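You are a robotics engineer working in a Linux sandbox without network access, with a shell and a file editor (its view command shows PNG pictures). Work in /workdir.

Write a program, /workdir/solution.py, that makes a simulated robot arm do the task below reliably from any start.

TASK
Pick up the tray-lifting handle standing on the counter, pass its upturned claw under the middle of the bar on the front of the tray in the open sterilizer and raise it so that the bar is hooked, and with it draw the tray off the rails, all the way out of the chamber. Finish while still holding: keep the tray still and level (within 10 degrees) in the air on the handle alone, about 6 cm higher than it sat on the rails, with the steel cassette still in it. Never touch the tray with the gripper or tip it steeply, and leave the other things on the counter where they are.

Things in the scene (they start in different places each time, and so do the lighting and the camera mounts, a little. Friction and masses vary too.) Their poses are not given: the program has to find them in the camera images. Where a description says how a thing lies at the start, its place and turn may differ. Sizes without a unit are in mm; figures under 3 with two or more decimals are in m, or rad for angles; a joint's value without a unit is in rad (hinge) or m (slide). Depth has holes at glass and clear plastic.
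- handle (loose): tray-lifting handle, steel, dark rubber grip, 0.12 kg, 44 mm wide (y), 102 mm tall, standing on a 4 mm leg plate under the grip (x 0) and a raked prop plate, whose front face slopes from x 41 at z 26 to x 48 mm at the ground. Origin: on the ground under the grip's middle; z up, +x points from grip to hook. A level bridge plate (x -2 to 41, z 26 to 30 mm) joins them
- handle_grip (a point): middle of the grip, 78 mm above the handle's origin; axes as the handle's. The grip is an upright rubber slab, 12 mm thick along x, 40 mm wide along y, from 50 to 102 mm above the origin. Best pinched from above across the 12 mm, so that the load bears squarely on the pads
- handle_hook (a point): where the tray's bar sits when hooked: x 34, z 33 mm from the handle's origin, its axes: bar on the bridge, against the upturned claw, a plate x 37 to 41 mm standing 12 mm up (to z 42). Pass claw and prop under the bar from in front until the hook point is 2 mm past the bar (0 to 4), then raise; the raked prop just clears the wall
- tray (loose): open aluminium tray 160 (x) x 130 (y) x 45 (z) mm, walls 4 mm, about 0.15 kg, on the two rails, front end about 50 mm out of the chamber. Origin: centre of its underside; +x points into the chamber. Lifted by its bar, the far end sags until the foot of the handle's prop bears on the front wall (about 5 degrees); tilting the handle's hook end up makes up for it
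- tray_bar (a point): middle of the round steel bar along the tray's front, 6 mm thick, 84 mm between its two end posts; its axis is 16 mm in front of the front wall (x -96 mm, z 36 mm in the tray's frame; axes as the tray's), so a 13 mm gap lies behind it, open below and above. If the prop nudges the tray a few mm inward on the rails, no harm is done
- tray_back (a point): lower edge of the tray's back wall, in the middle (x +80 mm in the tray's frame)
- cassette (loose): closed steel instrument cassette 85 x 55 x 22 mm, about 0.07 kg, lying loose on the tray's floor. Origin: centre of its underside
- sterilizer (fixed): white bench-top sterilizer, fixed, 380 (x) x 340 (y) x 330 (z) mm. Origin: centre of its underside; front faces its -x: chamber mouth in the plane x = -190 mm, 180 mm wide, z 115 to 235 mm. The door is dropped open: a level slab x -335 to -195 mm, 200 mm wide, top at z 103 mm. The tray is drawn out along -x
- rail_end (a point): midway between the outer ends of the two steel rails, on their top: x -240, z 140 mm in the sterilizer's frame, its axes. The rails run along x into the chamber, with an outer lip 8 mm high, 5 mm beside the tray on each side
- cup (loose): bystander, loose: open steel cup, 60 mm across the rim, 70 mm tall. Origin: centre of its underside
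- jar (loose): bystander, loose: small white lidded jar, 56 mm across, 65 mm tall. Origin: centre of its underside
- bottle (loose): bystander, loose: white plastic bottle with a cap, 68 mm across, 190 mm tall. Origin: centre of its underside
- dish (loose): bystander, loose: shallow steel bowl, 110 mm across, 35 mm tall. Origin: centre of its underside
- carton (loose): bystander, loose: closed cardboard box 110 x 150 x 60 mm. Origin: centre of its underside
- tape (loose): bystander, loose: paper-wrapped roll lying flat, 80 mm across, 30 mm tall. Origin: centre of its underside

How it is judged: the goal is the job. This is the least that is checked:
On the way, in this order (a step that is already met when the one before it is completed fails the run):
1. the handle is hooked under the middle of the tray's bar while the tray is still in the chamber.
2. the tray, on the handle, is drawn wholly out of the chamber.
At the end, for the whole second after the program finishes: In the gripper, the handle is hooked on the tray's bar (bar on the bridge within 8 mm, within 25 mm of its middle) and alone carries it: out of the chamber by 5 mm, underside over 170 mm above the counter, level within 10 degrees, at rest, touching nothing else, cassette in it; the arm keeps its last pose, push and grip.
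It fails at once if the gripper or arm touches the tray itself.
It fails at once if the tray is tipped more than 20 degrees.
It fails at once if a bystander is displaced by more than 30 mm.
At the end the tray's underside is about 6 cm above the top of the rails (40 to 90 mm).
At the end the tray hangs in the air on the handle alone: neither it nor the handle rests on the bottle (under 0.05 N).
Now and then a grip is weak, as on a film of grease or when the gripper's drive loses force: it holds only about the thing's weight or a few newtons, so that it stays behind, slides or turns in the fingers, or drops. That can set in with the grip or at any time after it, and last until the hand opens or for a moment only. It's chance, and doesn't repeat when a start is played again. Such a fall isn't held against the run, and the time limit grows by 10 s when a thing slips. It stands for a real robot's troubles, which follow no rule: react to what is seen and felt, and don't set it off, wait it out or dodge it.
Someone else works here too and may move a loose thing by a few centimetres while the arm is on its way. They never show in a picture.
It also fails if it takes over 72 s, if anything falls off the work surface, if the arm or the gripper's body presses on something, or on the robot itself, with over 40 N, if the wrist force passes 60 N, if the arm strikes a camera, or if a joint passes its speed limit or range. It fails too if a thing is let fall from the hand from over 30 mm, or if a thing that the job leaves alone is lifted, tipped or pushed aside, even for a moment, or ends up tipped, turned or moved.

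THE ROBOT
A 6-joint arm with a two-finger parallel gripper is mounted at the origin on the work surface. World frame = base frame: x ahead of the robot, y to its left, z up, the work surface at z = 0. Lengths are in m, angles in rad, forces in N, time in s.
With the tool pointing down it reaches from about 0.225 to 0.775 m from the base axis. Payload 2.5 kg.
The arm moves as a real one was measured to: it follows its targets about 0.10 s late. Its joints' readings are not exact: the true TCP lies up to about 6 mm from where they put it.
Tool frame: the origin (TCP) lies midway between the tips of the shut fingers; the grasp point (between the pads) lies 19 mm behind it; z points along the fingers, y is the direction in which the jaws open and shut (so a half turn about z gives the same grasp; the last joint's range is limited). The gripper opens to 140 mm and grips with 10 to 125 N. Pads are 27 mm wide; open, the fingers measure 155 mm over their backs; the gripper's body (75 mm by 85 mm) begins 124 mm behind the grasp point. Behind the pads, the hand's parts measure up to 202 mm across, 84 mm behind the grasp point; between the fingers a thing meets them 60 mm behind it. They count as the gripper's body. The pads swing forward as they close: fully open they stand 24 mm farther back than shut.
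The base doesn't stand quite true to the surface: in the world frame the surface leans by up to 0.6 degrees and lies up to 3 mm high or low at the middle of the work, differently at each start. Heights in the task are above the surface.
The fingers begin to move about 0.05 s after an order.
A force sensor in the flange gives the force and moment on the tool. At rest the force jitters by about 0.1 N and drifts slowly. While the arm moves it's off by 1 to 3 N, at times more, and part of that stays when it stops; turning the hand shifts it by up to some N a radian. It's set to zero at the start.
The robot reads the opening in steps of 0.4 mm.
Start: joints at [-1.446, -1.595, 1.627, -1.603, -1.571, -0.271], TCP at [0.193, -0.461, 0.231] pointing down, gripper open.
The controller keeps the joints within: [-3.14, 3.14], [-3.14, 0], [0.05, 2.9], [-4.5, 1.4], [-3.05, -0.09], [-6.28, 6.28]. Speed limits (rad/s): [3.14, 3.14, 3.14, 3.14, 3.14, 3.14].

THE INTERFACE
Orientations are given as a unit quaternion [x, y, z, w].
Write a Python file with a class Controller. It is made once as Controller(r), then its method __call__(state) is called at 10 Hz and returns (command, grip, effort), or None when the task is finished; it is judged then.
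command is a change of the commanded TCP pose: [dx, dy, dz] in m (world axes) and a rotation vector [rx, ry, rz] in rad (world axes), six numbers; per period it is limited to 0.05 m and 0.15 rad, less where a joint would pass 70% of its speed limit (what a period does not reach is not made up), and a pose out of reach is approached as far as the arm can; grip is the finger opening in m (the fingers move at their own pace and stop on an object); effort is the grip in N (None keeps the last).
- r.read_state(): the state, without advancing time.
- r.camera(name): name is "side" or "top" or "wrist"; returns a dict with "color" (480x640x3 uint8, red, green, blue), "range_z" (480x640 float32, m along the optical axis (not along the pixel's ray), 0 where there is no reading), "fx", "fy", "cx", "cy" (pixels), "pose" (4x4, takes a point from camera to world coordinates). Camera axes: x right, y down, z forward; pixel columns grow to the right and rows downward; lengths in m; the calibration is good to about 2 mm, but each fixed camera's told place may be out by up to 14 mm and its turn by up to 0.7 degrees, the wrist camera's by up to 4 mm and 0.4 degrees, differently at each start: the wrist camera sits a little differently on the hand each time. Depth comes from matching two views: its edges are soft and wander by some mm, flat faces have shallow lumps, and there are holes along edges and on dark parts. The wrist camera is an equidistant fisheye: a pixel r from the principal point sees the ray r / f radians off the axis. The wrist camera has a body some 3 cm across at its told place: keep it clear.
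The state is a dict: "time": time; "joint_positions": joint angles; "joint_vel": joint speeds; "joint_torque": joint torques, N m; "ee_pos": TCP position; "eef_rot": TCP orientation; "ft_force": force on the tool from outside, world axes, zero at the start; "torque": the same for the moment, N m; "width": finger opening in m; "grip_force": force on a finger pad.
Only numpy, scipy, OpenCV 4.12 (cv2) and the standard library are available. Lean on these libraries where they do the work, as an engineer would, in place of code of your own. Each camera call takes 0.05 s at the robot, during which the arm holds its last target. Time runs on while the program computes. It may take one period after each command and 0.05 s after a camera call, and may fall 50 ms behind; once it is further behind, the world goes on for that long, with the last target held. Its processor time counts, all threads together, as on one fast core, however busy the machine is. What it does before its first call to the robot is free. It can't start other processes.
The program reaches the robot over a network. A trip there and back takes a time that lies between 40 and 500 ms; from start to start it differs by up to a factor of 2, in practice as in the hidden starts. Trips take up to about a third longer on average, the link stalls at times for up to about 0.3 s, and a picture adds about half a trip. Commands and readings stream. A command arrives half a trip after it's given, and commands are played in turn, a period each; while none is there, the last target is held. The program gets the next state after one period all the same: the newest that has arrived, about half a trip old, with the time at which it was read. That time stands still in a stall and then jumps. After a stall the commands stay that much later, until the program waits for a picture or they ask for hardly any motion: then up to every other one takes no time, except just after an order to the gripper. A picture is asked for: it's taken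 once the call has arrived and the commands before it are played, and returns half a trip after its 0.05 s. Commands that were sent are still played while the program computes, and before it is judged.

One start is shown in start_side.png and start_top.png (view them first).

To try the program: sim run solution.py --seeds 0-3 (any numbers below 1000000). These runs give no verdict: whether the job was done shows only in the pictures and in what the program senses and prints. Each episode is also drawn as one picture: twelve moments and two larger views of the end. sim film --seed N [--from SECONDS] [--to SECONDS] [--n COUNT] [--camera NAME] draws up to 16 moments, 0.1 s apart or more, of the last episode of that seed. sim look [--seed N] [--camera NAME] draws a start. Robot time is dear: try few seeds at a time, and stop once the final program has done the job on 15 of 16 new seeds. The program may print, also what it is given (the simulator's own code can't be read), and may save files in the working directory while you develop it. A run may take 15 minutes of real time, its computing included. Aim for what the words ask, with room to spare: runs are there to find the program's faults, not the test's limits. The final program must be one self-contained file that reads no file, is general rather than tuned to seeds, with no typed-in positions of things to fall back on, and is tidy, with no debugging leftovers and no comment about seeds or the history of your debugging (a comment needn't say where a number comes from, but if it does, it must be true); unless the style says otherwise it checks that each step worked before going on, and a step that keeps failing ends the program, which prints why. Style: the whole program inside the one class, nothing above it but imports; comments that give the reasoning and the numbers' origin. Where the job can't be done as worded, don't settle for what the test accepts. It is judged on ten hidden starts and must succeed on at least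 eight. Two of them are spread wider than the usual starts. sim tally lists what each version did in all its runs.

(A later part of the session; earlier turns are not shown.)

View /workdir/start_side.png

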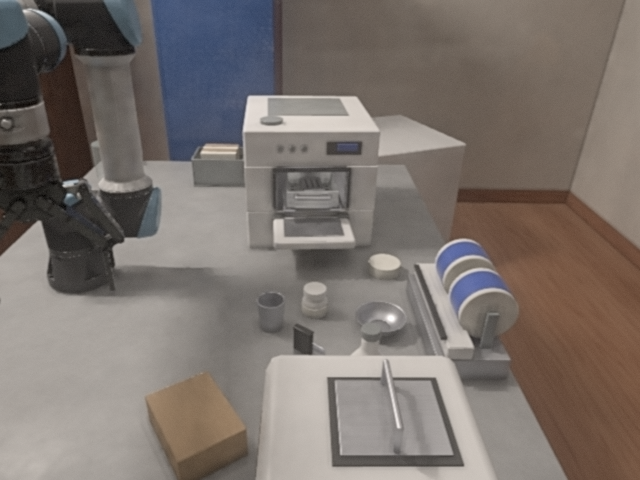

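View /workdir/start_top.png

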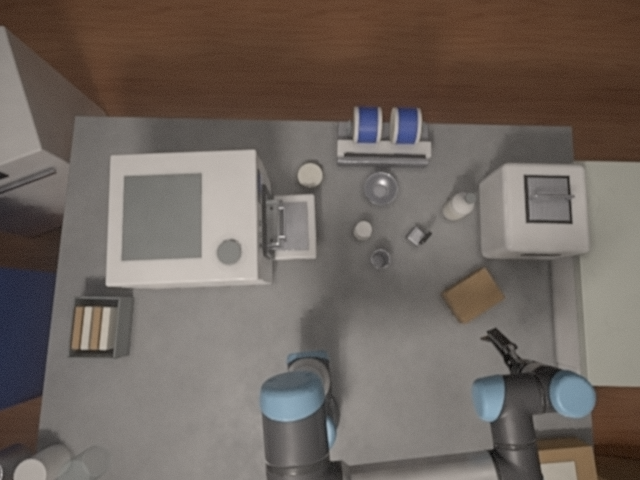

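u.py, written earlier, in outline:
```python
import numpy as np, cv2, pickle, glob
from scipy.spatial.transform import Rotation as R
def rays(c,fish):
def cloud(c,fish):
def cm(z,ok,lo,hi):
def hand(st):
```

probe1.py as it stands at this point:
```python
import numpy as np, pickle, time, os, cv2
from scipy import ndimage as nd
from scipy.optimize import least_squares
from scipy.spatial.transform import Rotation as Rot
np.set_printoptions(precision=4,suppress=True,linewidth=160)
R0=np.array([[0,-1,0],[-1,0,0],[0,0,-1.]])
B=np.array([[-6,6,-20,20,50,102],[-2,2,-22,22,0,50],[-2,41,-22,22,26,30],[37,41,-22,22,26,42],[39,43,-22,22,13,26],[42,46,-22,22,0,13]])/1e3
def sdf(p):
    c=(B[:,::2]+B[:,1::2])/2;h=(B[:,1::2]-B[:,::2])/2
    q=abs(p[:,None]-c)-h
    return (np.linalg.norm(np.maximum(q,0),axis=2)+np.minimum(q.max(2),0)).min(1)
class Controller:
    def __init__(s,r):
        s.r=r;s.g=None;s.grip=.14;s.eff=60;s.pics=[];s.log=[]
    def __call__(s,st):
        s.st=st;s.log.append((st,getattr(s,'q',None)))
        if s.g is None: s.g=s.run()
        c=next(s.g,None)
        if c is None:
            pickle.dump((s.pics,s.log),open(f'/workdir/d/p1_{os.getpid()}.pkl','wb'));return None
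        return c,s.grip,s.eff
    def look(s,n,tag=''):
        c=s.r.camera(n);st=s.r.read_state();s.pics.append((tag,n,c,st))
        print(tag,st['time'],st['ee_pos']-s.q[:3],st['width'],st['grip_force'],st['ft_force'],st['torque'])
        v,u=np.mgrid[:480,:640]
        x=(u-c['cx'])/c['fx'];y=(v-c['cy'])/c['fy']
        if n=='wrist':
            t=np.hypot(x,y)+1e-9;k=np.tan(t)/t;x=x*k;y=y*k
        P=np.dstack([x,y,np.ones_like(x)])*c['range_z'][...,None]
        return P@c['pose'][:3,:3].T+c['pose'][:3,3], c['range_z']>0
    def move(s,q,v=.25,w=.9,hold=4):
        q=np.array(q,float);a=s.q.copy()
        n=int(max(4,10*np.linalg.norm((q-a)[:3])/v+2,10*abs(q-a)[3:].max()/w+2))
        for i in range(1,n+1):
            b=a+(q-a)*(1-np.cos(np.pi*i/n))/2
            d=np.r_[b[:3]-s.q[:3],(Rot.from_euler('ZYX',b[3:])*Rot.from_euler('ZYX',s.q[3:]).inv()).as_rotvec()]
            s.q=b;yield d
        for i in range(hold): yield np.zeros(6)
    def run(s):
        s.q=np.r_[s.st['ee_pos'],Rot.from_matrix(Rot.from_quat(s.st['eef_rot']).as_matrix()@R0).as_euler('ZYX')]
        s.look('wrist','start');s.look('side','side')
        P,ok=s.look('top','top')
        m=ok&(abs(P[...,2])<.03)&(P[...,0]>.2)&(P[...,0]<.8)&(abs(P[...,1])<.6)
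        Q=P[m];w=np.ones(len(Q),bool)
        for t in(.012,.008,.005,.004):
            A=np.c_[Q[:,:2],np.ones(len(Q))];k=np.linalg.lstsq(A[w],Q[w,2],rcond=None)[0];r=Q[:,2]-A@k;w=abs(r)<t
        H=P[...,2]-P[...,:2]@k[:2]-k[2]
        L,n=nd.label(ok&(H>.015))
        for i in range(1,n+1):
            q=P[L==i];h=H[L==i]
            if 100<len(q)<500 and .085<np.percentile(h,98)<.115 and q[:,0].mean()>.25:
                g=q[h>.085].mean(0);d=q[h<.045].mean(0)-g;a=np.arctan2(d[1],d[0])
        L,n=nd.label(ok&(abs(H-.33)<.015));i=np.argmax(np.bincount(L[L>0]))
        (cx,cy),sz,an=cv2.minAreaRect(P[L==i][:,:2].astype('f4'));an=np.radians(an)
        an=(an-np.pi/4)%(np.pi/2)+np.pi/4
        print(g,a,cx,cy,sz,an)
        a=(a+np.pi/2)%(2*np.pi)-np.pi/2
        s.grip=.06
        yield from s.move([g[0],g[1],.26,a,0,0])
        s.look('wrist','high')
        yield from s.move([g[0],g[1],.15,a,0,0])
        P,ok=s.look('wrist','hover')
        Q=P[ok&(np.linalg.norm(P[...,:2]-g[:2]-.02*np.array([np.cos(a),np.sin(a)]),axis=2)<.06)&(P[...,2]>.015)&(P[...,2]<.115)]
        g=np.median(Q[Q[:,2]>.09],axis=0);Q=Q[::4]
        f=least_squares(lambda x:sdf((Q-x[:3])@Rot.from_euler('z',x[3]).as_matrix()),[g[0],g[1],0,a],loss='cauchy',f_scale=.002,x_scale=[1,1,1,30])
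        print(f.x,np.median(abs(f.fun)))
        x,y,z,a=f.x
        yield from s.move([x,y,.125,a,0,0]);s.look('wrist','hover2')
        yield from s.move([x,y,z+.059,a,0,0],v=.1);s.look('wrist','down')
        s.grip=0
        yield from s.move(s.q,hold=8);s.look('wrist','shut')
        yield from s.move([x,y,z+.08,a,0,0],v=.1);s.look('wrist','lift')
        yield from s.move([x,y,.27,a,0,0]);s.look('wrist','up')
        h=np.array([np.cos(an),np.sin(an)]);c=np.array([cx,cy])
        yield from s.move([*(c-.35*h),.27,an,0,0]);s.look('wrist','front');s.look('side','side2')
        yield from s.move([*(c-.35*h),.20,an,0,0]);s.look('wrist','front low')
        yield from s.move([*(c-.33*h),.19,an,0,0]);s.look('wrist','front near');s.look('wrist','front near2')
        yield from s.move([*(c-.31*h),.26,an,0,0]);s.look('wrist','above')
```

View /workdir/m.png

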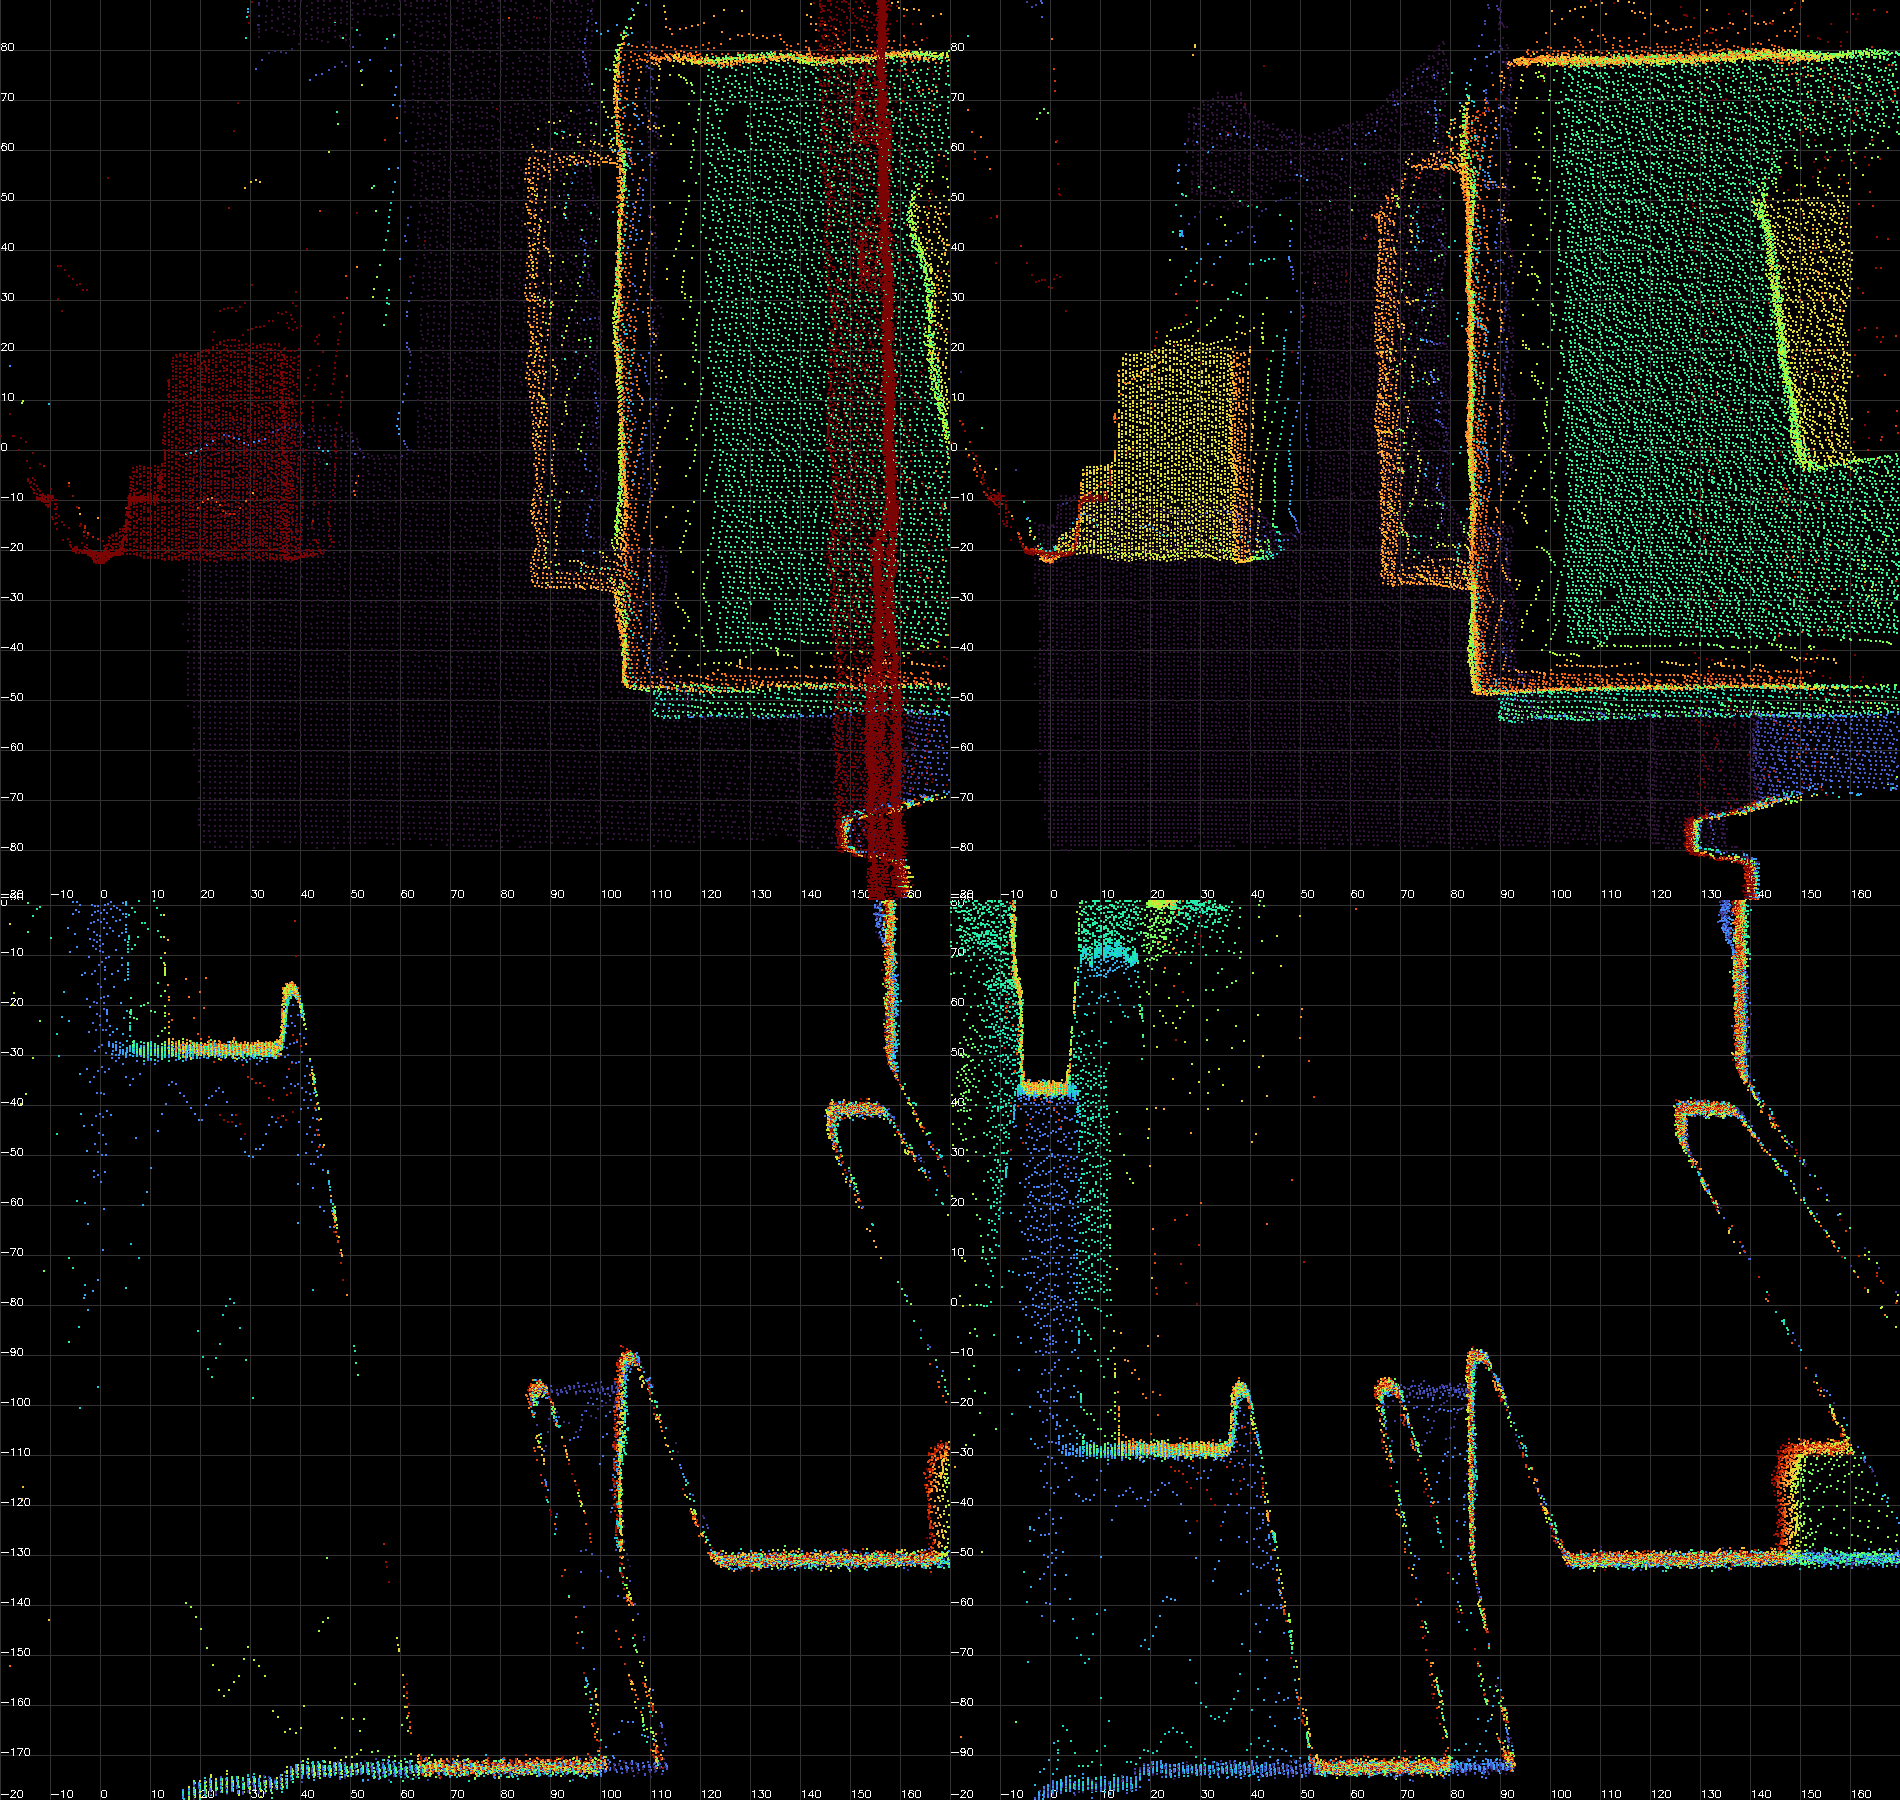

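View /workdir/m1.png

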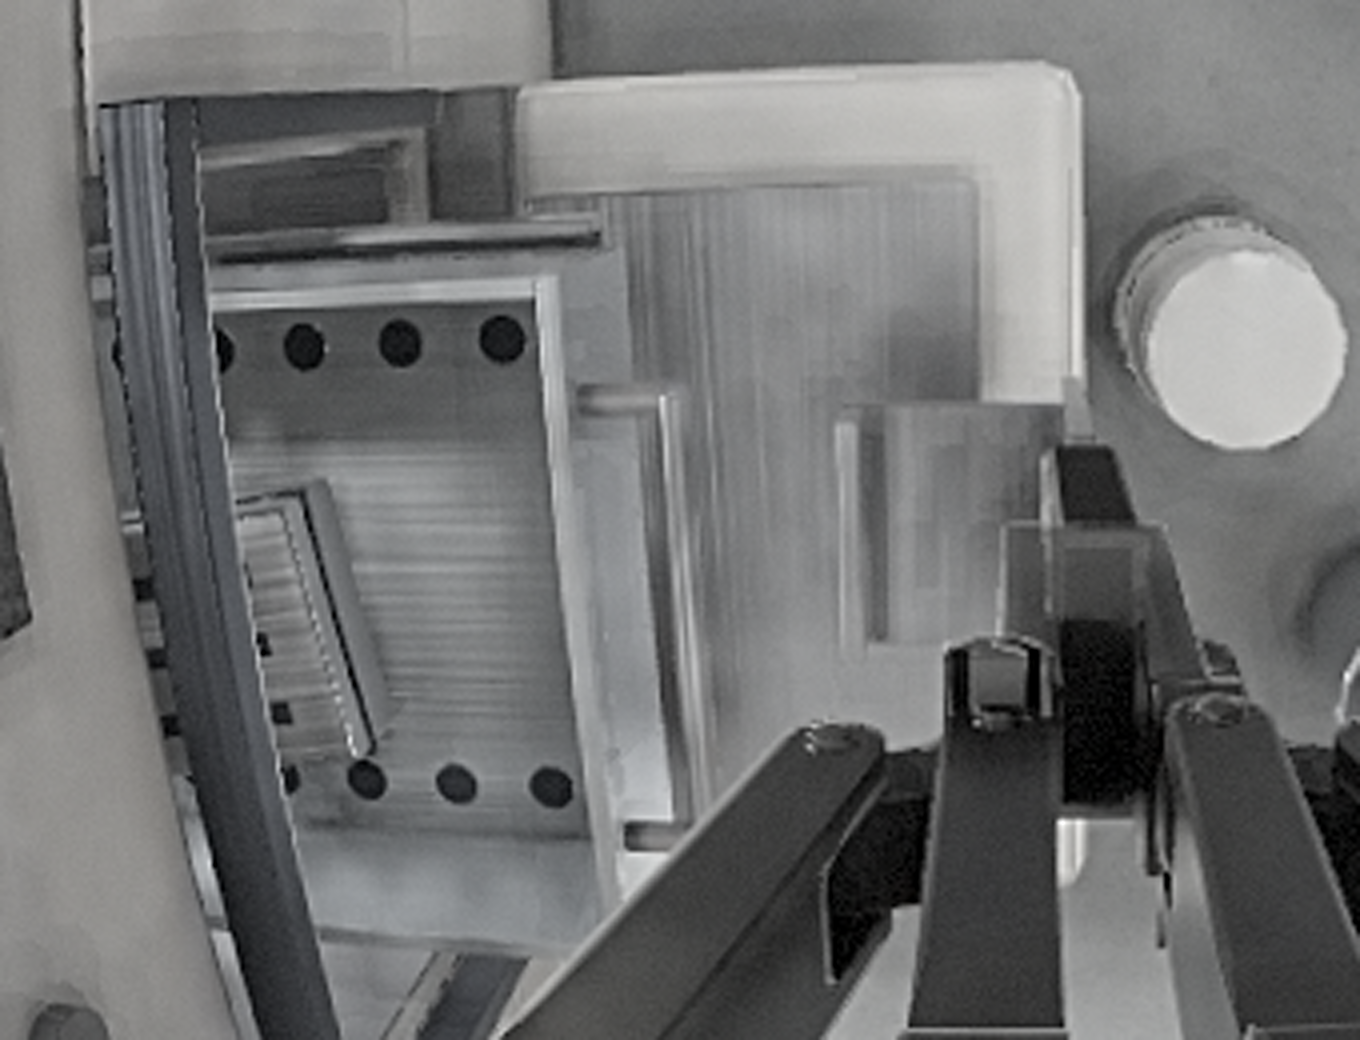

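```bash
cd /workdir; cat > solution.py <<'E'
import cv2
import numpy as np
from scipy.optimize import least_squares
from scipy.spatial.transform import Rotation


class Controller:
    """Draws the tray out of the sterilizer with the lifting handle.

    The top camera gives rough places. Everything fine is measured with the wrist
    camera, by fitting the described shapes to its depth picture. Claw and bar show in
    the same picture, so the errors of the arm and of the camera's mount cancel.

    Poses are 4x4 matrices. The "hand" frame sits at the TCP and has the axes of a
    squarely held handle: x across the jaws towards the hook, z up the fingers.
    """

    class Setback(Exception):
        """A step did not work; the handle is to be let go and taken afresh."""

    class Stop(Exception):
        """Nothing sensible is left to try."""

    # Tool axes in the hand frame. Of the two equal grasps, this one has the wrist
    # camera a little to the hook's side, where the fingers hide neither claw nor bar.
    TOOL = np.array([[0.0, -1, 0], [-1, 0, 0], [0, 0, -1]])

    # Shapes from the task's description, as boxes: x, y and z ranges in mm.
    HANDLE = [(-6, 6, -20, 20, 50, 102),      # grip
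              (-2, 2, -22, 22, 0, 50),        # leg
              (-2, 41, -22, 22, 26, 30),      # bridge
              (37, 41, -22, 22, 26, 42),      # claw
              (38, 42, -22, 22, 17, 26),      # raked prop, in three steps
              (40.5, 44.5, -22, 22, 9, 17),
              (43, 47, -22, 22, 0, 9)]
    TRAY = [(-80, 80, -65, 65, 0, 4),         # floor
            (-80, -76, -65, 65, 0, 45),       # walls
            (76, 80, -65, 65, 0, 45),
            (-80, 80, -65, -61, 0, 45),
            (-80, 80, 61, 65, 0, 45),
            (-98.5, -93.5, -45, 45, 33.5, 38.5),   # bar, as a square just inside 6 mm
            (-96, -80, -45, -40, 33.5, 38.5),      # its posts
            (-96, -80, 40, 45, 33.5, 38.5)]
    HOOK = np.array([0.034, 0, 0.033])        # in the handle's frame
    BAR = np.array([-0.096, 0, 0.036])        # in the tray's frame
    DOOR_Z, RAIL_Z = 0.103, 0.140             # above the counter

    CELL = 0.004        # height map cell: a little over a top camera pixel on the counter
    PINCH_Z = 0.054     # fingertips up the handle: the pads cover nearly all of the grip
    OPENING = 0.040     # 14 mm to spare on each side of the grip, yet a slim hand
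    EFFORT = 80.0       # firm, as the pads must bear the tray's moment of about 0.3 N m
    UNDER = 0.019       # hook below the bar going in: the claw's tip passes 7 mm under it
    PAST = 0.0025       # hook past the bar before raising; the task allows 0 to 4 mm
    STANDOFF = 0.030    # hook in front of the bar for measuring: the prop is clear by far
    CLEAR = 0.018       # tray above the rails in the chamber: over the 8 mm lips
    RISE = 0.062        # tray above the rails at the end
    SAG = np.radians(5)
    REACH = 0.73        # radius kept to when up high, where the arm's 0.775 m is not there
    TRIES = 5

    def __init__(self, r):
        self.r = r
        self.handle_shape = self.shape(self.HANDLE)
        self.tray_shape = self.shape(self.TRAY)
        self.upright = [self.template(self.handle_shape["points"], np.eye(3))]
        # Only the tray's front 40 mm and its bar can be seen from above in the chamber.
        points = self.tray_shape["points"]
        self.tray_front = [self.template(points[points[:, 0] < -0.04], np.eye(3))]
        self.rays = {}
        self.opening = self.OPENING
        self.held = None        # the handle's pose in the hand, while it is held
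        self.steps = self.job()

    def __call__(self, state):
        self.state = state
        command = next(self.steps, None)
        return None if command is None else (command, self.opening, self.EFFORT)

    # ------------------------------------------------------------------ the job

    def job(self):
        try:
            self.survey()
            for _ in range(self.TRIES):
                try:
                    yield from self.pick_up()
                    yield from self.hook_bar()
                    yield from self.lift_tray()
                    yield from self.draw_out()
                    return
                except self.Setback as why:
                    print(f"{self.state['time']:.1f} s: {why}; taking the handle afresh")
                    yield from self.let_go()
            raise self.Stop(f"no success in {self.TRIES} tries")
        except self.Stop as why:
            print(f"Stopped: {why}")

    def survey(self):
        """Rough places of the sterilizer and the handle, from the top camera."""
        self.heading = 0.0
        hand = self.hand_pose(self.state)
        self.target = self.coordinates(hand, 0.0)
        self.mount = np.linalg.inv(hand) @ self.r.camera("wrist")["pose"]
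        view = self.look("top")
        self.floor = self.counter_plane(view["points"])
        self.sterilizer = self.find_sterilizer(view["points"])
        self.heading = self.yaw(self.sterilizer)
        # The handle stands within the arm's reach, in front of the sterilizer.
        points = view["points"]
        radius = np.hypot(points[:, 0], points[:, 1])
        points = points[(radius > 0.2) & (radius < 0.88)
                        & (self.into(self.sterilizer, points)[:, 0] < -0.15)]
        self.guesses = self.matches(points, self.upright, 0.0, 3)
        self.stand_z = 0.0      # height over the counter of what the handle stands on
        self.tray = None

    def pick_up(self):
        """Take the handle by its grip, and see that it comes along."""
        view, handle = yield from self.find_handle()
        # Someone may move it meanwhile, so go down only once it is seen right below.
        for _ in range(4):
            above = handle @ self.pose([0, 0, 0.127])   # tips 25 mm over the grip
            yield from self.move(above)
            view = self.look()
            handle = self.locate_handle(view, handle)
            if handle is None:
                raise self.Setback("lost sight of the handle")
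            off = np.linalg.inv(above) @ handle
            if np.hypot(*off[:2, 3]) < 0.008 and abs(self.yaw(off)) < 0.15:
                break
        else:
            raise self.Setback("the handle does not stay in place")
        self.obstacles = view["points"]
        yield from self.move(handle @ self.pose([0, 0, 0.115]), settle=0)
        yield from self.move(handle @ self.pose([0, 0, self.PINCH_Z]), speed=0.1)
        view = self.look()
        if self.agreement(self.handle_shape, view, handle) < 0.6:
            raise self.Setback("the handle is not between the fingers")
        yield from self.set_fingers(0.0)
        if not 0.007 < self.state["width"] < 0.016:
            raise self.Setback("the fingers did not close on the 12 mm grip")
        self.held = np.linalg.inv(view["hand"]) @ handle
        self.guesses = [handle]
        # A first short lift: a handle that stays behind has not far to fall.
        yield from self.move(self.pose([0, 0, 0.015]) @ self.commanded(), speed=0.08)
        self.check_hold(self.look(), 0.006)

    def find_handle(self):
        """Look with the wrist camera from above each guess in turn."""
        for guess in self.guesses:
            top = max(0.26, self.stand_z + 0.15)    # over the 190 mm bottle
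            yield from self.travel(self.level([*guess[:2, 3], top], self.yaw(guess)), top)
            view = self.look()
            self.floor = self.counter_plane(view["points"])
            handle = self.locate_handle(view, guess)
            if handle is not None:
                return view, handle
        raise self.Stop("the handle is nowhere to be seen standing")

    def hook_bar(self):
        """Carry the handle to the tray and pass the claw under the bar."""
        if self.tray is None:
            self.tray = self.sterilizer @ self.pose([-0.160, 0, self.RAIL_Z])
        # The top camera may be 3 cm out, so the first stop is well back and up.
        first = self.hooked(self.tray, -0.065, 0.015) @ np.linalg.inv(self.held)
        yield from self.travel(first, max(first[2, 3], self.safe_height(first)))
        view = self.look()
        self.floor = self.counter_plane(view["points"])
        self.stand_z = self.DOOR_Z
        self.find_tray(view)
        self.find_mouth(view)
        self.check_hold(view)
        yield from self.place_handle(self.hooked(self.tray, -self.STANDOFF, -self.UNDER))
        view = self.look()
        self.check_hold(view)
        self.find_tray(view)
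        for _ in range(3):
            yield from self.place_handle(self.hooked(self.tray, self.PAST, -self.UNDER), 0.05)
            view = self.look()
            self.check_hold(view)
            self.tray = self.follow_tray(view, self.tray, self.UPRIGHT)
            off = self.bar_from_hook(view, self.tray)
            if -0.0045 < off[0] < -0.001 and abs(off[1]) < 0.005:
                return
        raise self.Setback("the claw does not come to lie behind the bar")

    def lift_tray(self):
        """Raise the hook to the bar, then the tray just off its rails."""
        self.on_rails = self.tray
        yield from self.place_handle(self.hooked(self.tray, self.PAST, -0.004), 0.05, settle=0)
        # The hook end goes up by the angle of sag as the tray's weight comes on.
        yield from self.place_handle(self.hooked(self.tray, 0, self.CLEAR, self.SAG), 0.03)
        view = self.look()
        self.check_hold(view)
        self.tray = self.follow_tray(view, self.pose([0, 0, self.CLEAR]) @ self.tray, self.FREE)
        self.check_hooked(view)
        if self.tray[2, 3] - self.on_rails[2, 3] < 0.004:
            raise self.Setback("the tray did not come off its rails")

    def draw_out(self):
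        """Straight out along the rails, then up; each goal is for the tray itself."""
        # The tray's back wall is 80 mm behind its origin. It first goes 30 mm past the
        # mouth, clear of the seal that stands out round it, then past the rails' ends.
        def goal(out, up):
            return self.mouth @ self.pose([-0.080 - out, 0, up])

        inside = self.into(self.mouth, self.tray[:3, 3])[0] + 0.080
        yield from self.carry_tray(goal(-inside, self.CLEAR), 0.04, settle=0)
        yield from self.carry_tray(goal(0.030, self.CLEAR), 0.08)
        self.watch_tray()
        end = goal(0.065, self.RISE)
        for _ in range(3):
            yield from self.carry_tray(end, 0.07, settle=4)
            self.watch_tray()
            tilt = np.degrees(np.arccos(self.tray[2, 2]))
            x, _, z = self.into(self.mouth, self.tray[:3, 3])
            if tilt < 4 and abs(z - self.RISE) < 0.008 and x < -0.100:
                print(f"Done: tray {-1e3 * (x + 0.080):.0f} mm out of the chamber, "
                      f"{1e3 * z:.0f} mm above the rails, tilted {tilt:.1f} degrees")
                return
        raise self.Stop("the tray does not come to hang level at its height")

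    def let_go(self):
        """Stand the handle on what is below it, if it is still held, and back off."""
        if self.held is not None:
            raise self.Stop("todo")
        yield from self.set_fingers(self.OPENING)
        yield from self.move(self.pose([0, 0, 0.08]) @ self.commanded())

    # ------------------------------------------------------------------- checks

    def check_hold(self, view, allowed=0.004):
        """Measure the handle in the hand; a setback if it has slid or gone."""
        before = self.held
        self.held = self.handle_in_hand(view)
        if self.held is None:
            raise self.Setback("the handle has left the fingers")
        if np.linalg.norm(self.into(before, self.apply(self.held, self.HOOK)) - self.HOOK) > allowed:
            raise self.Setback("the handle has slipped in the fingers")

    def check_hooked(self, view):
        off = self.bar_from_hook(view, self.tray)
        if np.hypot(off[0], off[2]) > 0.006 or abs(off[1]) > 0.015:
            raise self.Setback("the bar is not in the hook")

    def watch_tray(self):
        view = self.look()
        before = self.held
        self.check_hold(view, np.inf)
        # Whatever the handle has slid, the tray has gone along with it.
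        slid = view["hand"] @ self.held @ np.linalg.inv(view["hand"] @ before)
        self.tray = self.follow_tray(view, slid @ self.tray, self.FREE)
        self.check_hooked(view)

    def bar_from_hook(self, view, tray):
        return self.into(view["hand"] @ self.held, self.apply(tray, self.BAR)) - self.HOOK

    # ------------------------------------------------------------------- motion

    def hooked(self, tray, past, up, tilt=0.0):
        """Handle pose with the hook so far past and above the bar, hook end tilted up."""
        at_bar = self.level(self.apply(tray, self.BAR), self.yaw(tray))
        return at_bar @ self.pose([past, 0, up], [0, -tilt, 0]) @ self.pose(-self.HOOK)

    def place_handle(self, handle, speed=0.12, settle=3):
        yield from self.move(handle @ np.linalg.inv(self.held), speed, settle)

    def carry_tray(self, goal, speed, settle=3):
        """Move the hand so that the tray, as it now hangs, comes to the goal."""
        hand = goal @ np.linalg.inv(self.tray) @ self.commanded()
        yield from self.move(hand, speed, settle, turn_speed=0.15)
        self.tray = goal

    def safe_height(self, goal):
        """TCP height at which the held handle clears all along the way to the goal."""
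        start, way = self.target[:2], goal[:2, 3] - self.target[:2]
        points = self.obstacles[self.into(self.sterilizer, self.obstacles)[:, 0] < -0.25]
        along = np.clip((points[:, :2] - start) @ way / (way @ way + 1e-9), 0, 1)
        # 130 mm: the hand's half width, and room for a thing that is moved meanwhile.
        near = np.linalg.norm(points[:, :2] - start - along[:, None] * way, axis=1) < 0.13
        return np.sort(points[near, 2])[-20:].min(initial=1.0) + 0.025 + self.PINCH_Z

    def travel(self, goal, height):
        """Up to the height, across, and down to the goal."""
        here = self.commanded()
        if here[2, 3] < height - 0.04:
            here[2, 3] = height
            yield from self.move(self.within_reach(here), settle=0)
        across = goal.copy()
        across[2, 3] = height
        last = height < goal[2, 3] + 0.005
        yield from self.move(self.within_reach(across), settle=3 * last)
        if not last:
            yield from self.move(goal)

    def within_reach(self, hand):
        hand = hand.copy()
        if hand[2, 3] > 0.22:
            hand[:2, 3] *= min(1.0, self.REACH / np.hypot(*hand[:2, 3]))
        return hand

    def move(self, hand, speed=0.22, settle=3, turn_speed=0.9):
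        """A straight move with a smooth start and end, at the given mean speeds.

        The peaks (1.57 times the mean) stay under the limits per period. The settling
        periods let the arm, which follows 0.1 s late, arrive before the next picture.
        """
        start = self.target
        way = self.coordinates(hand, start[3]) - start
        seconds = max(np.linalg.norm(way[:3]) / speed, np.abs(way[3:]).max() / turn_speed)
        count = int(10 * seconds) + 2
        for i in range(1, count + 1):
            before = self.commanded()
            self.target = start + way * (1 - np.cos(np.pi * i / count)) / 2
            after = self.commanded()
            turn = Rotation.from_matrix(after[:3, :3] @ before[:3, :3].T).as_rotvec()
            yield np.r_[after[:3, 3] - before[:3, 3], turn]
        for _ in range(settle):
            yield np.zeros(6)

    def set_fingers(self, opening):
        """Order the opening and wait until the fingers are there or press on something."""
        self.opening = opening
        for _ in range(20):
            yield np.zeros(6)
            pressing = opening == 0 and self.state["grip_force"] > 0.8 * self.EFFORT
            if pressing or abs(self.state["width"] - opening) < 0.002:
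                return

    def commanded(self):
        hand = self.pose(self.target[:3])
        hand[:3, :3] = Rotation.from_euler("ZYX", self.target[3:]).as_matrix()
        return hand

    def coordinates(self, hand, near_yaw):
        """Position, yaw, pitch and roll. The yaw is taken the short way round, but never
        much over half a turn from the sterilizer's, which keeps the last joint in range."""
        angles = Rotation.from_matrix(hand[:3, :3]).as_euler("ZYX")
        angles[0] += 2 * np.pi * np.round((near_yaw - angles[0]) / (2 * np.pi))
        if abs(angles[0] - self.heading) > np.pi + 0.5:
            angles[0] -= 2 * np.pi * np.sign(angles[0] - self.heading)
        return np.r_[hand[:3, 3], angles]

    def hand_pose(self, state):
        hand = self.pose(state["ee_pos"])
        hand[:3, :3] = Rotation.from_quat(state["eef_rot"]).as_matrix() @ self.TOOL.T
        return hand

    # ------------------------------------------------------------ finding things

    # Which of a pose's x, y, z, roll, pitch and yaw a fit may change.
    UPRIGHT, IN_PADS, FREE = [0, 1, 2, 5], [0, 1, 2, 3], [0, 1, 2, 3, 4, 5]

    def look(self, name="wrist"):
        """A picture with its points in the world; for the wrist, without the hand's own."""
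        view = dict(self.r.camera(name))
        self.state = self.r.read_state()
        if name not in self.rays:
            row, column = np.indices(view["range_z"].shape)
            x, y = (column - view["cx"]) / view["fx"], (row - view["cy"]) / view["fy"]
            angle = np.hypot(x, y) + 1e-9
            stretch = np.tan(angle) / angle if name == "wrist" else 1.0
            self.rays[name] = np.dstack([x * stretch, y * stretch, np.ones_like(x)]).reshape(-1, 3)
        depth = view["range_z"].ravel()
        points = (self.rays[name] * depth[:, None])[depth > 0]
        if name == "wrist":
            view["hand"] = view["pose"] @ np.linalg.inv(self.mount)
            x, y, z = self.apply(self.mount, points).T
            # The pads are 27 mm wide; all limits allow for the mount's 4 mm of error.
            pads = (z > -0.006) & (abs(y) < 0.018) & (abs(x) > self.state["width"] / 2 - 0.005)
            points = points[~((pads & (abs(x) < 0.05))
                              | ((z > 0.055) & (abs(y) < 0.06) & (abs(x) < 0.09)))]
            # What a period did not reach is not made up, so take up where the arm is.
            behind = np.linalg.norm(view["hand"][:3, 3] - self.target[:3])
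            if behind > 0.0015 and np.abs(self.state["joint_vel"]).max() < 0.015:
                self.target = self.coordinates(view["hand"], self.target[3])
        view["points"] = self.apply(view["pose"], points)
        return view

    def counter_plane(self, points):
        """Coefficients of z = a x + b y + c for the counter, as this picture has it."""
        points = points[::20]
        points = points[(abs(points[:, 2]) < 0.04) & (np.hypot(*points[:, :2].T) < 0.9)]
        terms = np.c_[points[:, :2], np.ones(len(points))]
        plane = np.array([0, 0, np.median(points[:, 2])])
        for band in (0.015, 0.008, 0.004):
            flat = abs(terms @ plane - points[:, 2]) < band
            plane = np.linalg.lstsq(terms[flat], points[flat, 2], rcond=None)[0]
        return plane

    def counter_z(self, points):
        return points[..., :2] @ self.floor[:2] + self.floor[2]

    def find_sterilizer(self, points):
        """The 380 x 340 mm lid at 330 mm; its front is the side with the door."""
        heights, corner = self.height_map(np.c_[points[:, :2], points[:, 2] - self.counter_z(points)]
                                          [np.hypot(*points[:, :2].T) < 1.2])
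        lid = cv2.morphologyEx((abs(heights - 0.330) < 0.015).astype(np.uint8),
                               cv2.MORPH_CLOSE, np.ones((3, 3)))
        lid = cv2.morphologyEx(lid, cv2.MORPH_OPEN, np.ones((5, 5)))
        outlines = cv2.findContours(lid, cv2.RETR_EXTERNAL, cv2.CHAIN_APPROX_NONE)[0]
        if outlines:
            cells = max(outlines, key=cv2.contourArea)[:, 0, ::-1]
            centre, size, angle = cv2.minAreaRect(cells.astype(np.float32))
        if not outlines or np.abs(np.sort(size) * self.CELL - [0.34, 0.38]).max() > 0.05:
            raise self.Stop("the sterilizer is not in the top picture")
        centre = corner + np.array(centre) * self.CELL
        door = points[abs(points[:, 2] - self.counter_z(points) - self.DOOR_Z) < 0.012]
        poses = [self.level([*centre, self.counter_z(centre)], np.radians(angle + 90 * i))
                 for i in range(4)]
        return max(poses, key=lambda pose: np.sum(
            np.all(abs(self.into(pose, door)[:, :2] - [-0.285, 0]) < [0.05, 0.1], axis=1)))

    def locate_handle(self, view, guess):
        """The standing handle within 12 cm of the guess, or None."""
        points = view["points"]
        points = points[np.linalg.norm(points[:, :2] - guess[:2, 3], axis=1) < 0.18]
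        raised = points[points[:, 2] - self.counter_z(points) > self.stand_z + 0.008]
        for match in self.matches(points, self.upright, self.stand_z, 3):
            handle = self.fit(self.handle_shape, view, raised, match, self.UPRIGHT)
            if self.agreement(self.handle_shape, view, handle) > 0.75:
                return handle
        return None

    def handle_in_hand(self, view):
        """The handle's pose in the hand, or None. The pads fix its pitch and yaw."""
        if self.state["width"] < 0.006:
            return None
        start = self.held.copy()
        start[:3, :3] = Rotation.from_rotvec(
            Rotation.from_matrix(start[:3, :3]).as_rotvec() * [1, 0, 0]).as_matrix()
        # It may have slid down by as much as the pads cover of the grip.
        starts = [view["hand"] @ self.pose([0, 0, -slide]) @ start
                  for slide in np.arange(-0.009, 0.05, 0.003)]
        start = max(starts, key=lambda pose: self.agreement(self.handle_shape, view, pose))
        handle = self.fit(self.handle_shape, view, view["points"], start, self.IN_PADS)
        if self.agreement(self.handle_shape, view, handle) < 0.6:
            return None
        return np.linalg.inv(view["hand"]) @ handle

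    def find_tray(self, view):
        """The tray on its rails, within some centimetres of where it is thought to be."""
        points = view["points"]
        points = points[np.all(abs(self.into(self.tray, points) - [-0.06, 0, -0.01])
                               < [0.13, 0.13, 0.07], axis=1)]
        yaws = self.yaw(self.tray) + np.radians([-4, 0, 4])
        for match in self.matches(points, self.tray_front, self.RAIL_Z, 3, yaws):
            tray = self.fit(self.tray_shape, view, points, match, self.UPRIGHT)
            if self.agreement(self.tray_shape, view, tray) > 0.75:
                self.tray = tray
                return
        raise self.Stop("the tray is not to be seen on its rails")

    def follow_tray(self, view, expected, free):
        tray = self.fit(self.tray_shape, view, view["points"], expected, free, 0.02)
        if self.agreement(self.tray_shape, view, tray) < 0.7:
            raise self.Setback("the tray is not where it should be")
        return tray

    def find_mouth(self, view):
        """A frame in the chamber's mouth, on the rails' top and in line with the tray."""
        x, y, z = (local := self.into(self.tray, view["points"])).T
        # The front panel above the mouth is 110 to 180 mm over the rails.
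        panel = local[(abs(x + 0.03) < 0.06) & (abs(y) < 0.15) & (z > 0.11) & (z < 0.18)][::5]
        if len(panel) < 50:
            raise self.Stop("the sterilizer's front is not to be seen")
        depth, slope = least_squares(lambda p: p[0] + p[1] * panel[:, 1] - panel[:, 0],
                                     [np.median(panel[:, 0]), 0], loss="cauchy", f_scale=0.001).x
        self.mouth = self.tray @ self.pose([depth, 0, 0], [0, 0, -np.arctan(slope)])

    # ------------------------------------------------------ shapes and their fits

    def shape(self, boxes):
        """The boxes' faces (centre, half size, normal), and points spread over them."""
        boxes = np.array(boxes, float).reshape(-1, 3, 2) / 1000
        faces, points, normals = [], [], []
        for centre, half in zip(boxes.mean(axis=2), np.ptp(boxes, axis=2) / 2):
            for normal in np.r_[np.eye(3), -np.eye(3)]:
                middle, size = centre + normal * half, half * (normal == 0)
                faces.append([middle, size, normal])
                counts = np.maximum(1, np.round(2 * size / 0.003)).astype(int)
                grid = (np.indices(counts).reshape(3, -1).T + 0.5) / counts * 2 - 1
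                points.append(middle + grid * size)
                normals.append(np.tile(normal, (len(grid), 1)))
        return {"faces": np.array(faces), "points": np.vstack(points), "normals": np.vstack(normals)}

    def height_map(self, points, border=0):
        """The highest point in each cell (-1 where none is), and where cell 0, 0 lies."""
        corner = points[:, :2].min(axis=0) - border * self.CELL
        cells = np.round((points[:, :2] - corner) / self.CELL).astype(int)
        heights = np.full(cells.max(axis=0) + 1 + border, -1.0)
        np.maximum.at(heights, tuple(cells.T), points[:, 2])
        return heights, corner

    def template(self, points, rotation):
        """How a shape resting in this way looks from above, about one of its top cells."""
        points = points @ rotation.T
        lift = -points[:, 2].min()
        heights, corner = self.height_map(points + [0, 0, lift], 3)
        body = (heights >= 0).astype(np.uint8)
        ring = cv2.dilate(body, np.ones((5, 5))) > cv2.dilate(body, np.ones((3, 3)))
        top = heights > heights.max() - 0.008
        groups = [np.c_[corner + np.argwhere(mask) * self.CELL, heights[mask]]
                  for mask in (top, (body > 0) & ~top, ring)]
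        groups = [group[::len(group) // 40 + 1] for group in groups]
        anchor = min(groups[0], key=lambda cell: np.linalg.norm(cell - groups[0].mean(axis=0)))
        rest = self.pose([-anchor[0], -anchor[1], lift])
        rest[:3, :3] = rotation
        return {"groups": [group - [*anchor[:2], 0] for group in groups],
                "height": anchor[2], "rest": rest}

    def matches(self, points, templates, base, count, yaws=np.radians(np.arange(0, 360, 15))):
        """The best distinct poses for the templates on a surface this high over the counter."""
        if len(points) == 0:
            return []
        heights, corner = self.height_map(
            np.c_[points[:, :2], points[:, 2] - self.counter_z(points) - base], 35)
        found = []
        for template in templates:
            cells = np.argwhere(abs(heights - template["height"]) < 0.010)
            flat = np.ravel_multi_index(cells.T, heights.shape)
            for yaw in yaws if len(cells) else []:
                turn = Rotation.from_euler("z", yaw)
                score = np.ones(len(cells))
                for group in template["groups"]:
                    steps = np.round(turn.apply(group)[:, :2] / self.CELL).astype(int)
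                    seen = heights.ravel()[flat[:, None] + steps @ [heights.shape[1], 1]]
                    # The ring round the shape need only be low; unseen cells count a little.
                    good = seen < 0.012 if group[0, 2] < 0 else abs(seen - group[:, 2]) < 0.011
                    score *= np.where(seen == -1, 0.3, good).mean(axis=1)
                xy = corner + cells[score.argmax()] * self.CELL
                found.append((score.max(), self.level([*xy, self.counter_z(xy) + base], yaw)
                              @ template["rest"]))
        poses = []
        for _, pose in sorted(found, key=lambda item: -item[0]):
            if all(np.linalg.norm(pose[:3, 3] - other[:3, 3]) > 0.02
                   or np.trace(pose[:3, :3].T @ other[:3, :3]) < 2.5 for other in poses):
                poses.append(pose)
        return poses[:count]

    def fit(self, shape, view, points, pose, free, reach=0.010):
        """Move the pose until the points lie on the shape's faces that the camera sees."""
        low, high = shape["points"].min(axis=0), shape["points"].max(axis=0)
        local = self.into(pose, points)
        points = points[np.all((local > low - reach) & (local < high + reach), axis=1)]
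        points = points[::len(points) // 900 + 1]
        centre, _, normal = shape["faces"].transpose(1, 0, 2)
        facing = np.sum((self.into(pose, view["pose"][:3, 3]) - centre) * normal, axis=1) > 0
        centre, half, _ = shape["faces"][facing].transpose(1, 2, 0)[:, :, :, None]

        def change(values):
            full = np.zeros(6)
            full[free] = values
            return self.pose(full[:3], full[3:] * 20)   # scaled for a lever of 50 mm

        def distance(values, local):
            outside = np.maximum(abs(self.into(change(values), local).T[:, None] - centre) - half, 0)
            return np.sqrt((outside ** 2).sum(axis=0).min(axis=0))

        # A wide gate pulls the pose in; a narrow one then leaves out the soft edges.
        zero = np.zeros(len(free))
        for gate in (reach, 0.004):
            local = self.into(pose, points)
            local = local[distance(zero, local) < gate]
            if len(local) > 30:
                pose = pose @ change(least_squares(
                    distance, zero, args=(local,), loss="soft_l1", f_scale=gate / 5,
                    x_scale=0.003, ftol=1e-3, max_nfev=15).x)
        return pose

    def agreement(self, shape, view, pose):
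        """Share of the shape's unhidden surface that the wrist's depth picture bears out."""
        to_camera = np.linalg.inv(view["pose"]) @ pose
        points = self.apply(to_camera, shape["points"])
        rays = points / np.linalg.norm(points, axis=1, keepdims=True)
        # Faces seen nearly edge-on are lost in the picture's soft edges.
        square = np.sum(shape["normals"] @ to_camera[:3, :3].T * rays, axis=1) < -0.35
        points, rays = points[square], rays[square]
        bent = rays[:, :2] / np.sinc(np.arccos(rays[:, 2:]) / np.pi)    # equidistant fisheye
        u, v = np.round(bent * [view["fx"], view["fy"]] + [view["cx"], view["cy"]]).astype(int).T
        rows, columns = view["range_z"].shape
        inside = (u >= 0) & (u < columns) & (v >= 0) & (v < rows)
        depth = view["range_z"][v[inside], u[inside]]
        beyond = (depth - points[inside, 2])[depth > 0]
        agree, against = np.sum(abs(beyond) < 0.004), np.sum(beyond >= 0.004)
        # A shape sunk into something else is all hidden, which is no evidence for it.
        return agree / max(agree + against, 0.2 * len(points), 1)

    # -------------------------------------------------------------------- poses

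    @staticmethod
    def pose(position, rotation_vector=(0, 0, 0)):
        pose = np.eye(4)
        pose[:3, :3] = cv2.Rodrigues(np.array(rotation_vector, float))[0]
        pose[:3, 3] = position
        return pose

    def level(self, position, yaw):
        return self.pose(position, [0, 0, yaw])

    @staticmethod
    def yaw(pose):
        return np.arctan2(pose[1, 0], pose[0, 0])

    @staticmethod
    def apply(pose, points):
        return points @ pose[:3, :3].T + pose[:3, 3]

    @staticmethod
    def into(pose, points):
        return (points - pose[:3, 3]) @ pose[:3, :3]
E
cat > off1.py <<'E'
from u import *
import time
from solution import Controller
def show(T): return 'None' if T is None else f"{np.round(T[:3,3]*1e3,1)} {np.round(np.degrees(R.from_matrix(T[:3,:3]).as_euler('ZYX')),1)}"
class Fake:
    def camera(s,n): return s.pics[n]
    def read_state(s): return s.st
if __name__=='__main__':
  f=Fake()
  for fn in sorted(glob.glob('d/p0*')):
    d=pickle.load(open(fn,'rb'));f.pics=d;f.st=d['st'];c=Controller(f);c.state=f.st;t=time.process_time();c.survey();print(time.process_time()-t,show(c.sterilizer),[show(g) for g in c.guesses])
  pics,log=pickle.load(open('d/p1_1635.pkl','rb'));D={p[0]:p for p in pics}
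  f.pics={'wrist':D['start'][2],'top':D['top'][2]};f.st=D['top'][3];c=Controller(f);c.state=f.st;c.survey();print(show(c.sterilizer),[show(g) for g in c.guesses])
  def look(t):
    f.pics={'wrist':D[t][2]};f.st=D[t][3];t0=time.process_time();v=c.look();print('  look',round(time.process_time()-t0,3),end=' ');return v
  for t in ['high','hover','hover2','down']:
    v=look(t);t0=time.process_time();c.floor=c.counter_plane(v['points']);h=c.locate_handle(v,c.guesses[0]);print(t,show(h),h is not None and c.agreement(c.handle_shape,v,h),time.process_time()-t0)
    if h is not None: H=h
  c.held=np.linalg.inv(v['hand'])@H
  for t in ['shut','lift','up','front','front low','front near','front near2','above']:
    v=look(t);t0=time.process_time();h=c.handle_in_hand(v);print(t,show(h),c.agreement(c.handle_shape,v,v['hand']@h),time.process_time()-t0)
  for t in ['front','front low','front near','front near2','above']:
    c.tray=c.sterilizer@c.pose([-.16,0,.14])
    v=look(t);t0=time.process_time();c.floor=c.counter_plane(v['points']);c.find_tray(v);c.find_mouth(v);print(t,show(c.tray),c.agreement(c.tray_shape,v,c.tray),show(c.mouth),time.process_time()-t0, show(c.follow_tray(v,c.pose([0,0,.012])@c.tray,c.FREE)))
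E
OMP_NUM_THREADS=1 python3 off1.py
```

```text
0.18410359799999998 [515.  383.8  -2.9] [95.4  0.   0. ] ['[521.9  -4.2  -6.9] [165.   0.   0.]', '[520.6  10.1  -6.8] [-150.    0.    0.]', '[621.3  79.3  -7.1] [0. 0. 0.]']
0.15076696999999994 [568.8 376.3   6.6] [86.6  0.   0. ] ['[716.9  34.2   3.5] [-105.    0.    0.]', '[625.3  61.6   4. ] [0. 0. 0.]', '[710.6  32.8   3.5] [-60.   0.   0.]']
[632.9 247.3  14.6] [77.9  0.   0. ] ['[ 477.3 -297.3    8.6] [15.  0.  0.]', '[640.3 -74.3  11.7] [-15.   0.   0.]', '[ 481.6 -307.1    8.5] [60.  0.  0.]']
  look 0.068 high [ 455.8 -293.4   -7.8] [21.6  0.   0. ] 0.9152542372881356 0.075532127
  look 0.032 hover [ 472.8 -302.6   -7.9] [21.6  0.   0. ] 0.9383259911894273 0.07222506399999995
  look 0.035 hover2 [ 473.1 -302.3   -7.8] [20.2  0.   0. ] 0.8991596638655462 0.06664327800000014
  look 0.029 down [ 472.9 -303.3   -7.5] [20.7  0.   0. ] 0.9853658536585366 0.0733689580000001
  look 0.024 shut [  1.8  -0.2 -58.8] [0.  0.  0.4] 0.7927927927927928 0.06227632700000019
  look 0.031 lift [ -0.3   1.  -58.7] [0.  0.  1.2] 0.9849246231155779 0.05007014700000001
  look 0.026 up [ -0.2   0.8 -58.8] [-0.   0.   1.2] 0.979381443298969 0.0458987529999999
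  look 0.028 front [ -0.1   0.9 -58.8] [-0.   0.   1.1] 0.9597989949748744 0.05234347400000017
  look 0.03 front low [ -0.5   1.  -58.7] [-0.   0.   1.1] 0.9791666666666666 0.056513788999999814
  look 0.037 front near [ -0.3   1.  -58.8] [0.  0.  1.1] 0.9791666666666666 0.06697433500000027
  look 0.039 front near2 [ -0.    1.  -58.8] [0.  0.  1.2] 0.9540816326530612 0.06271671699999981
  look 0.033 above [ -0.2   1.2 -58.8] [0.  0.  1.3] 0.9846153846153847 0.055738394000000024
  look 0.032 front [580.4  89.3 135.2] [78.4  0.   0. ] 0.9623931623931624 [575.   62.9 135.2] [78.9  0.   0. ] 0.07447547099999996 [580.3  89.5 135.6] [78.3 -0.6  0.5]
  look 0.029 front low [580.1  89.4 135.3] [78.6  0.   0. ] 0.976083707025411 [574.8  63.  135.3] [78.7  0.   0. ] 0.10014853099999987 [580.   90.  136.2] [78.5 -1.2  0.4]
  look 0.035 front near [580.2  89.3 135.3] [78.7  0.   0. ] 0.9879324215607401 [574.9  63.  135.3] [78.7  0.   0. ] 0.10050653700000023 [580.1  89.5 135.8] [78.6 -0.7  0.6]
  look 0.037 front near2 [580.4  89.1 135.2] [78.6  0.   0. ] 0.992741935483871 [575.1  62.9 135.2] [78.7  0.   0. ] 0.11415233899999988 [580.1  89.5 135.9] [78.8 -0.9  0.4]
  look 0.04 above [580.   89.3 135.1] [79.  0.  0.] 0.9731232622798888 [574.9  62.9 135.1] [78.9  0.   0. ] 0.09067056600000001 [580.1  89.5 135.6] [78.7 -0.6  0.3]
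```

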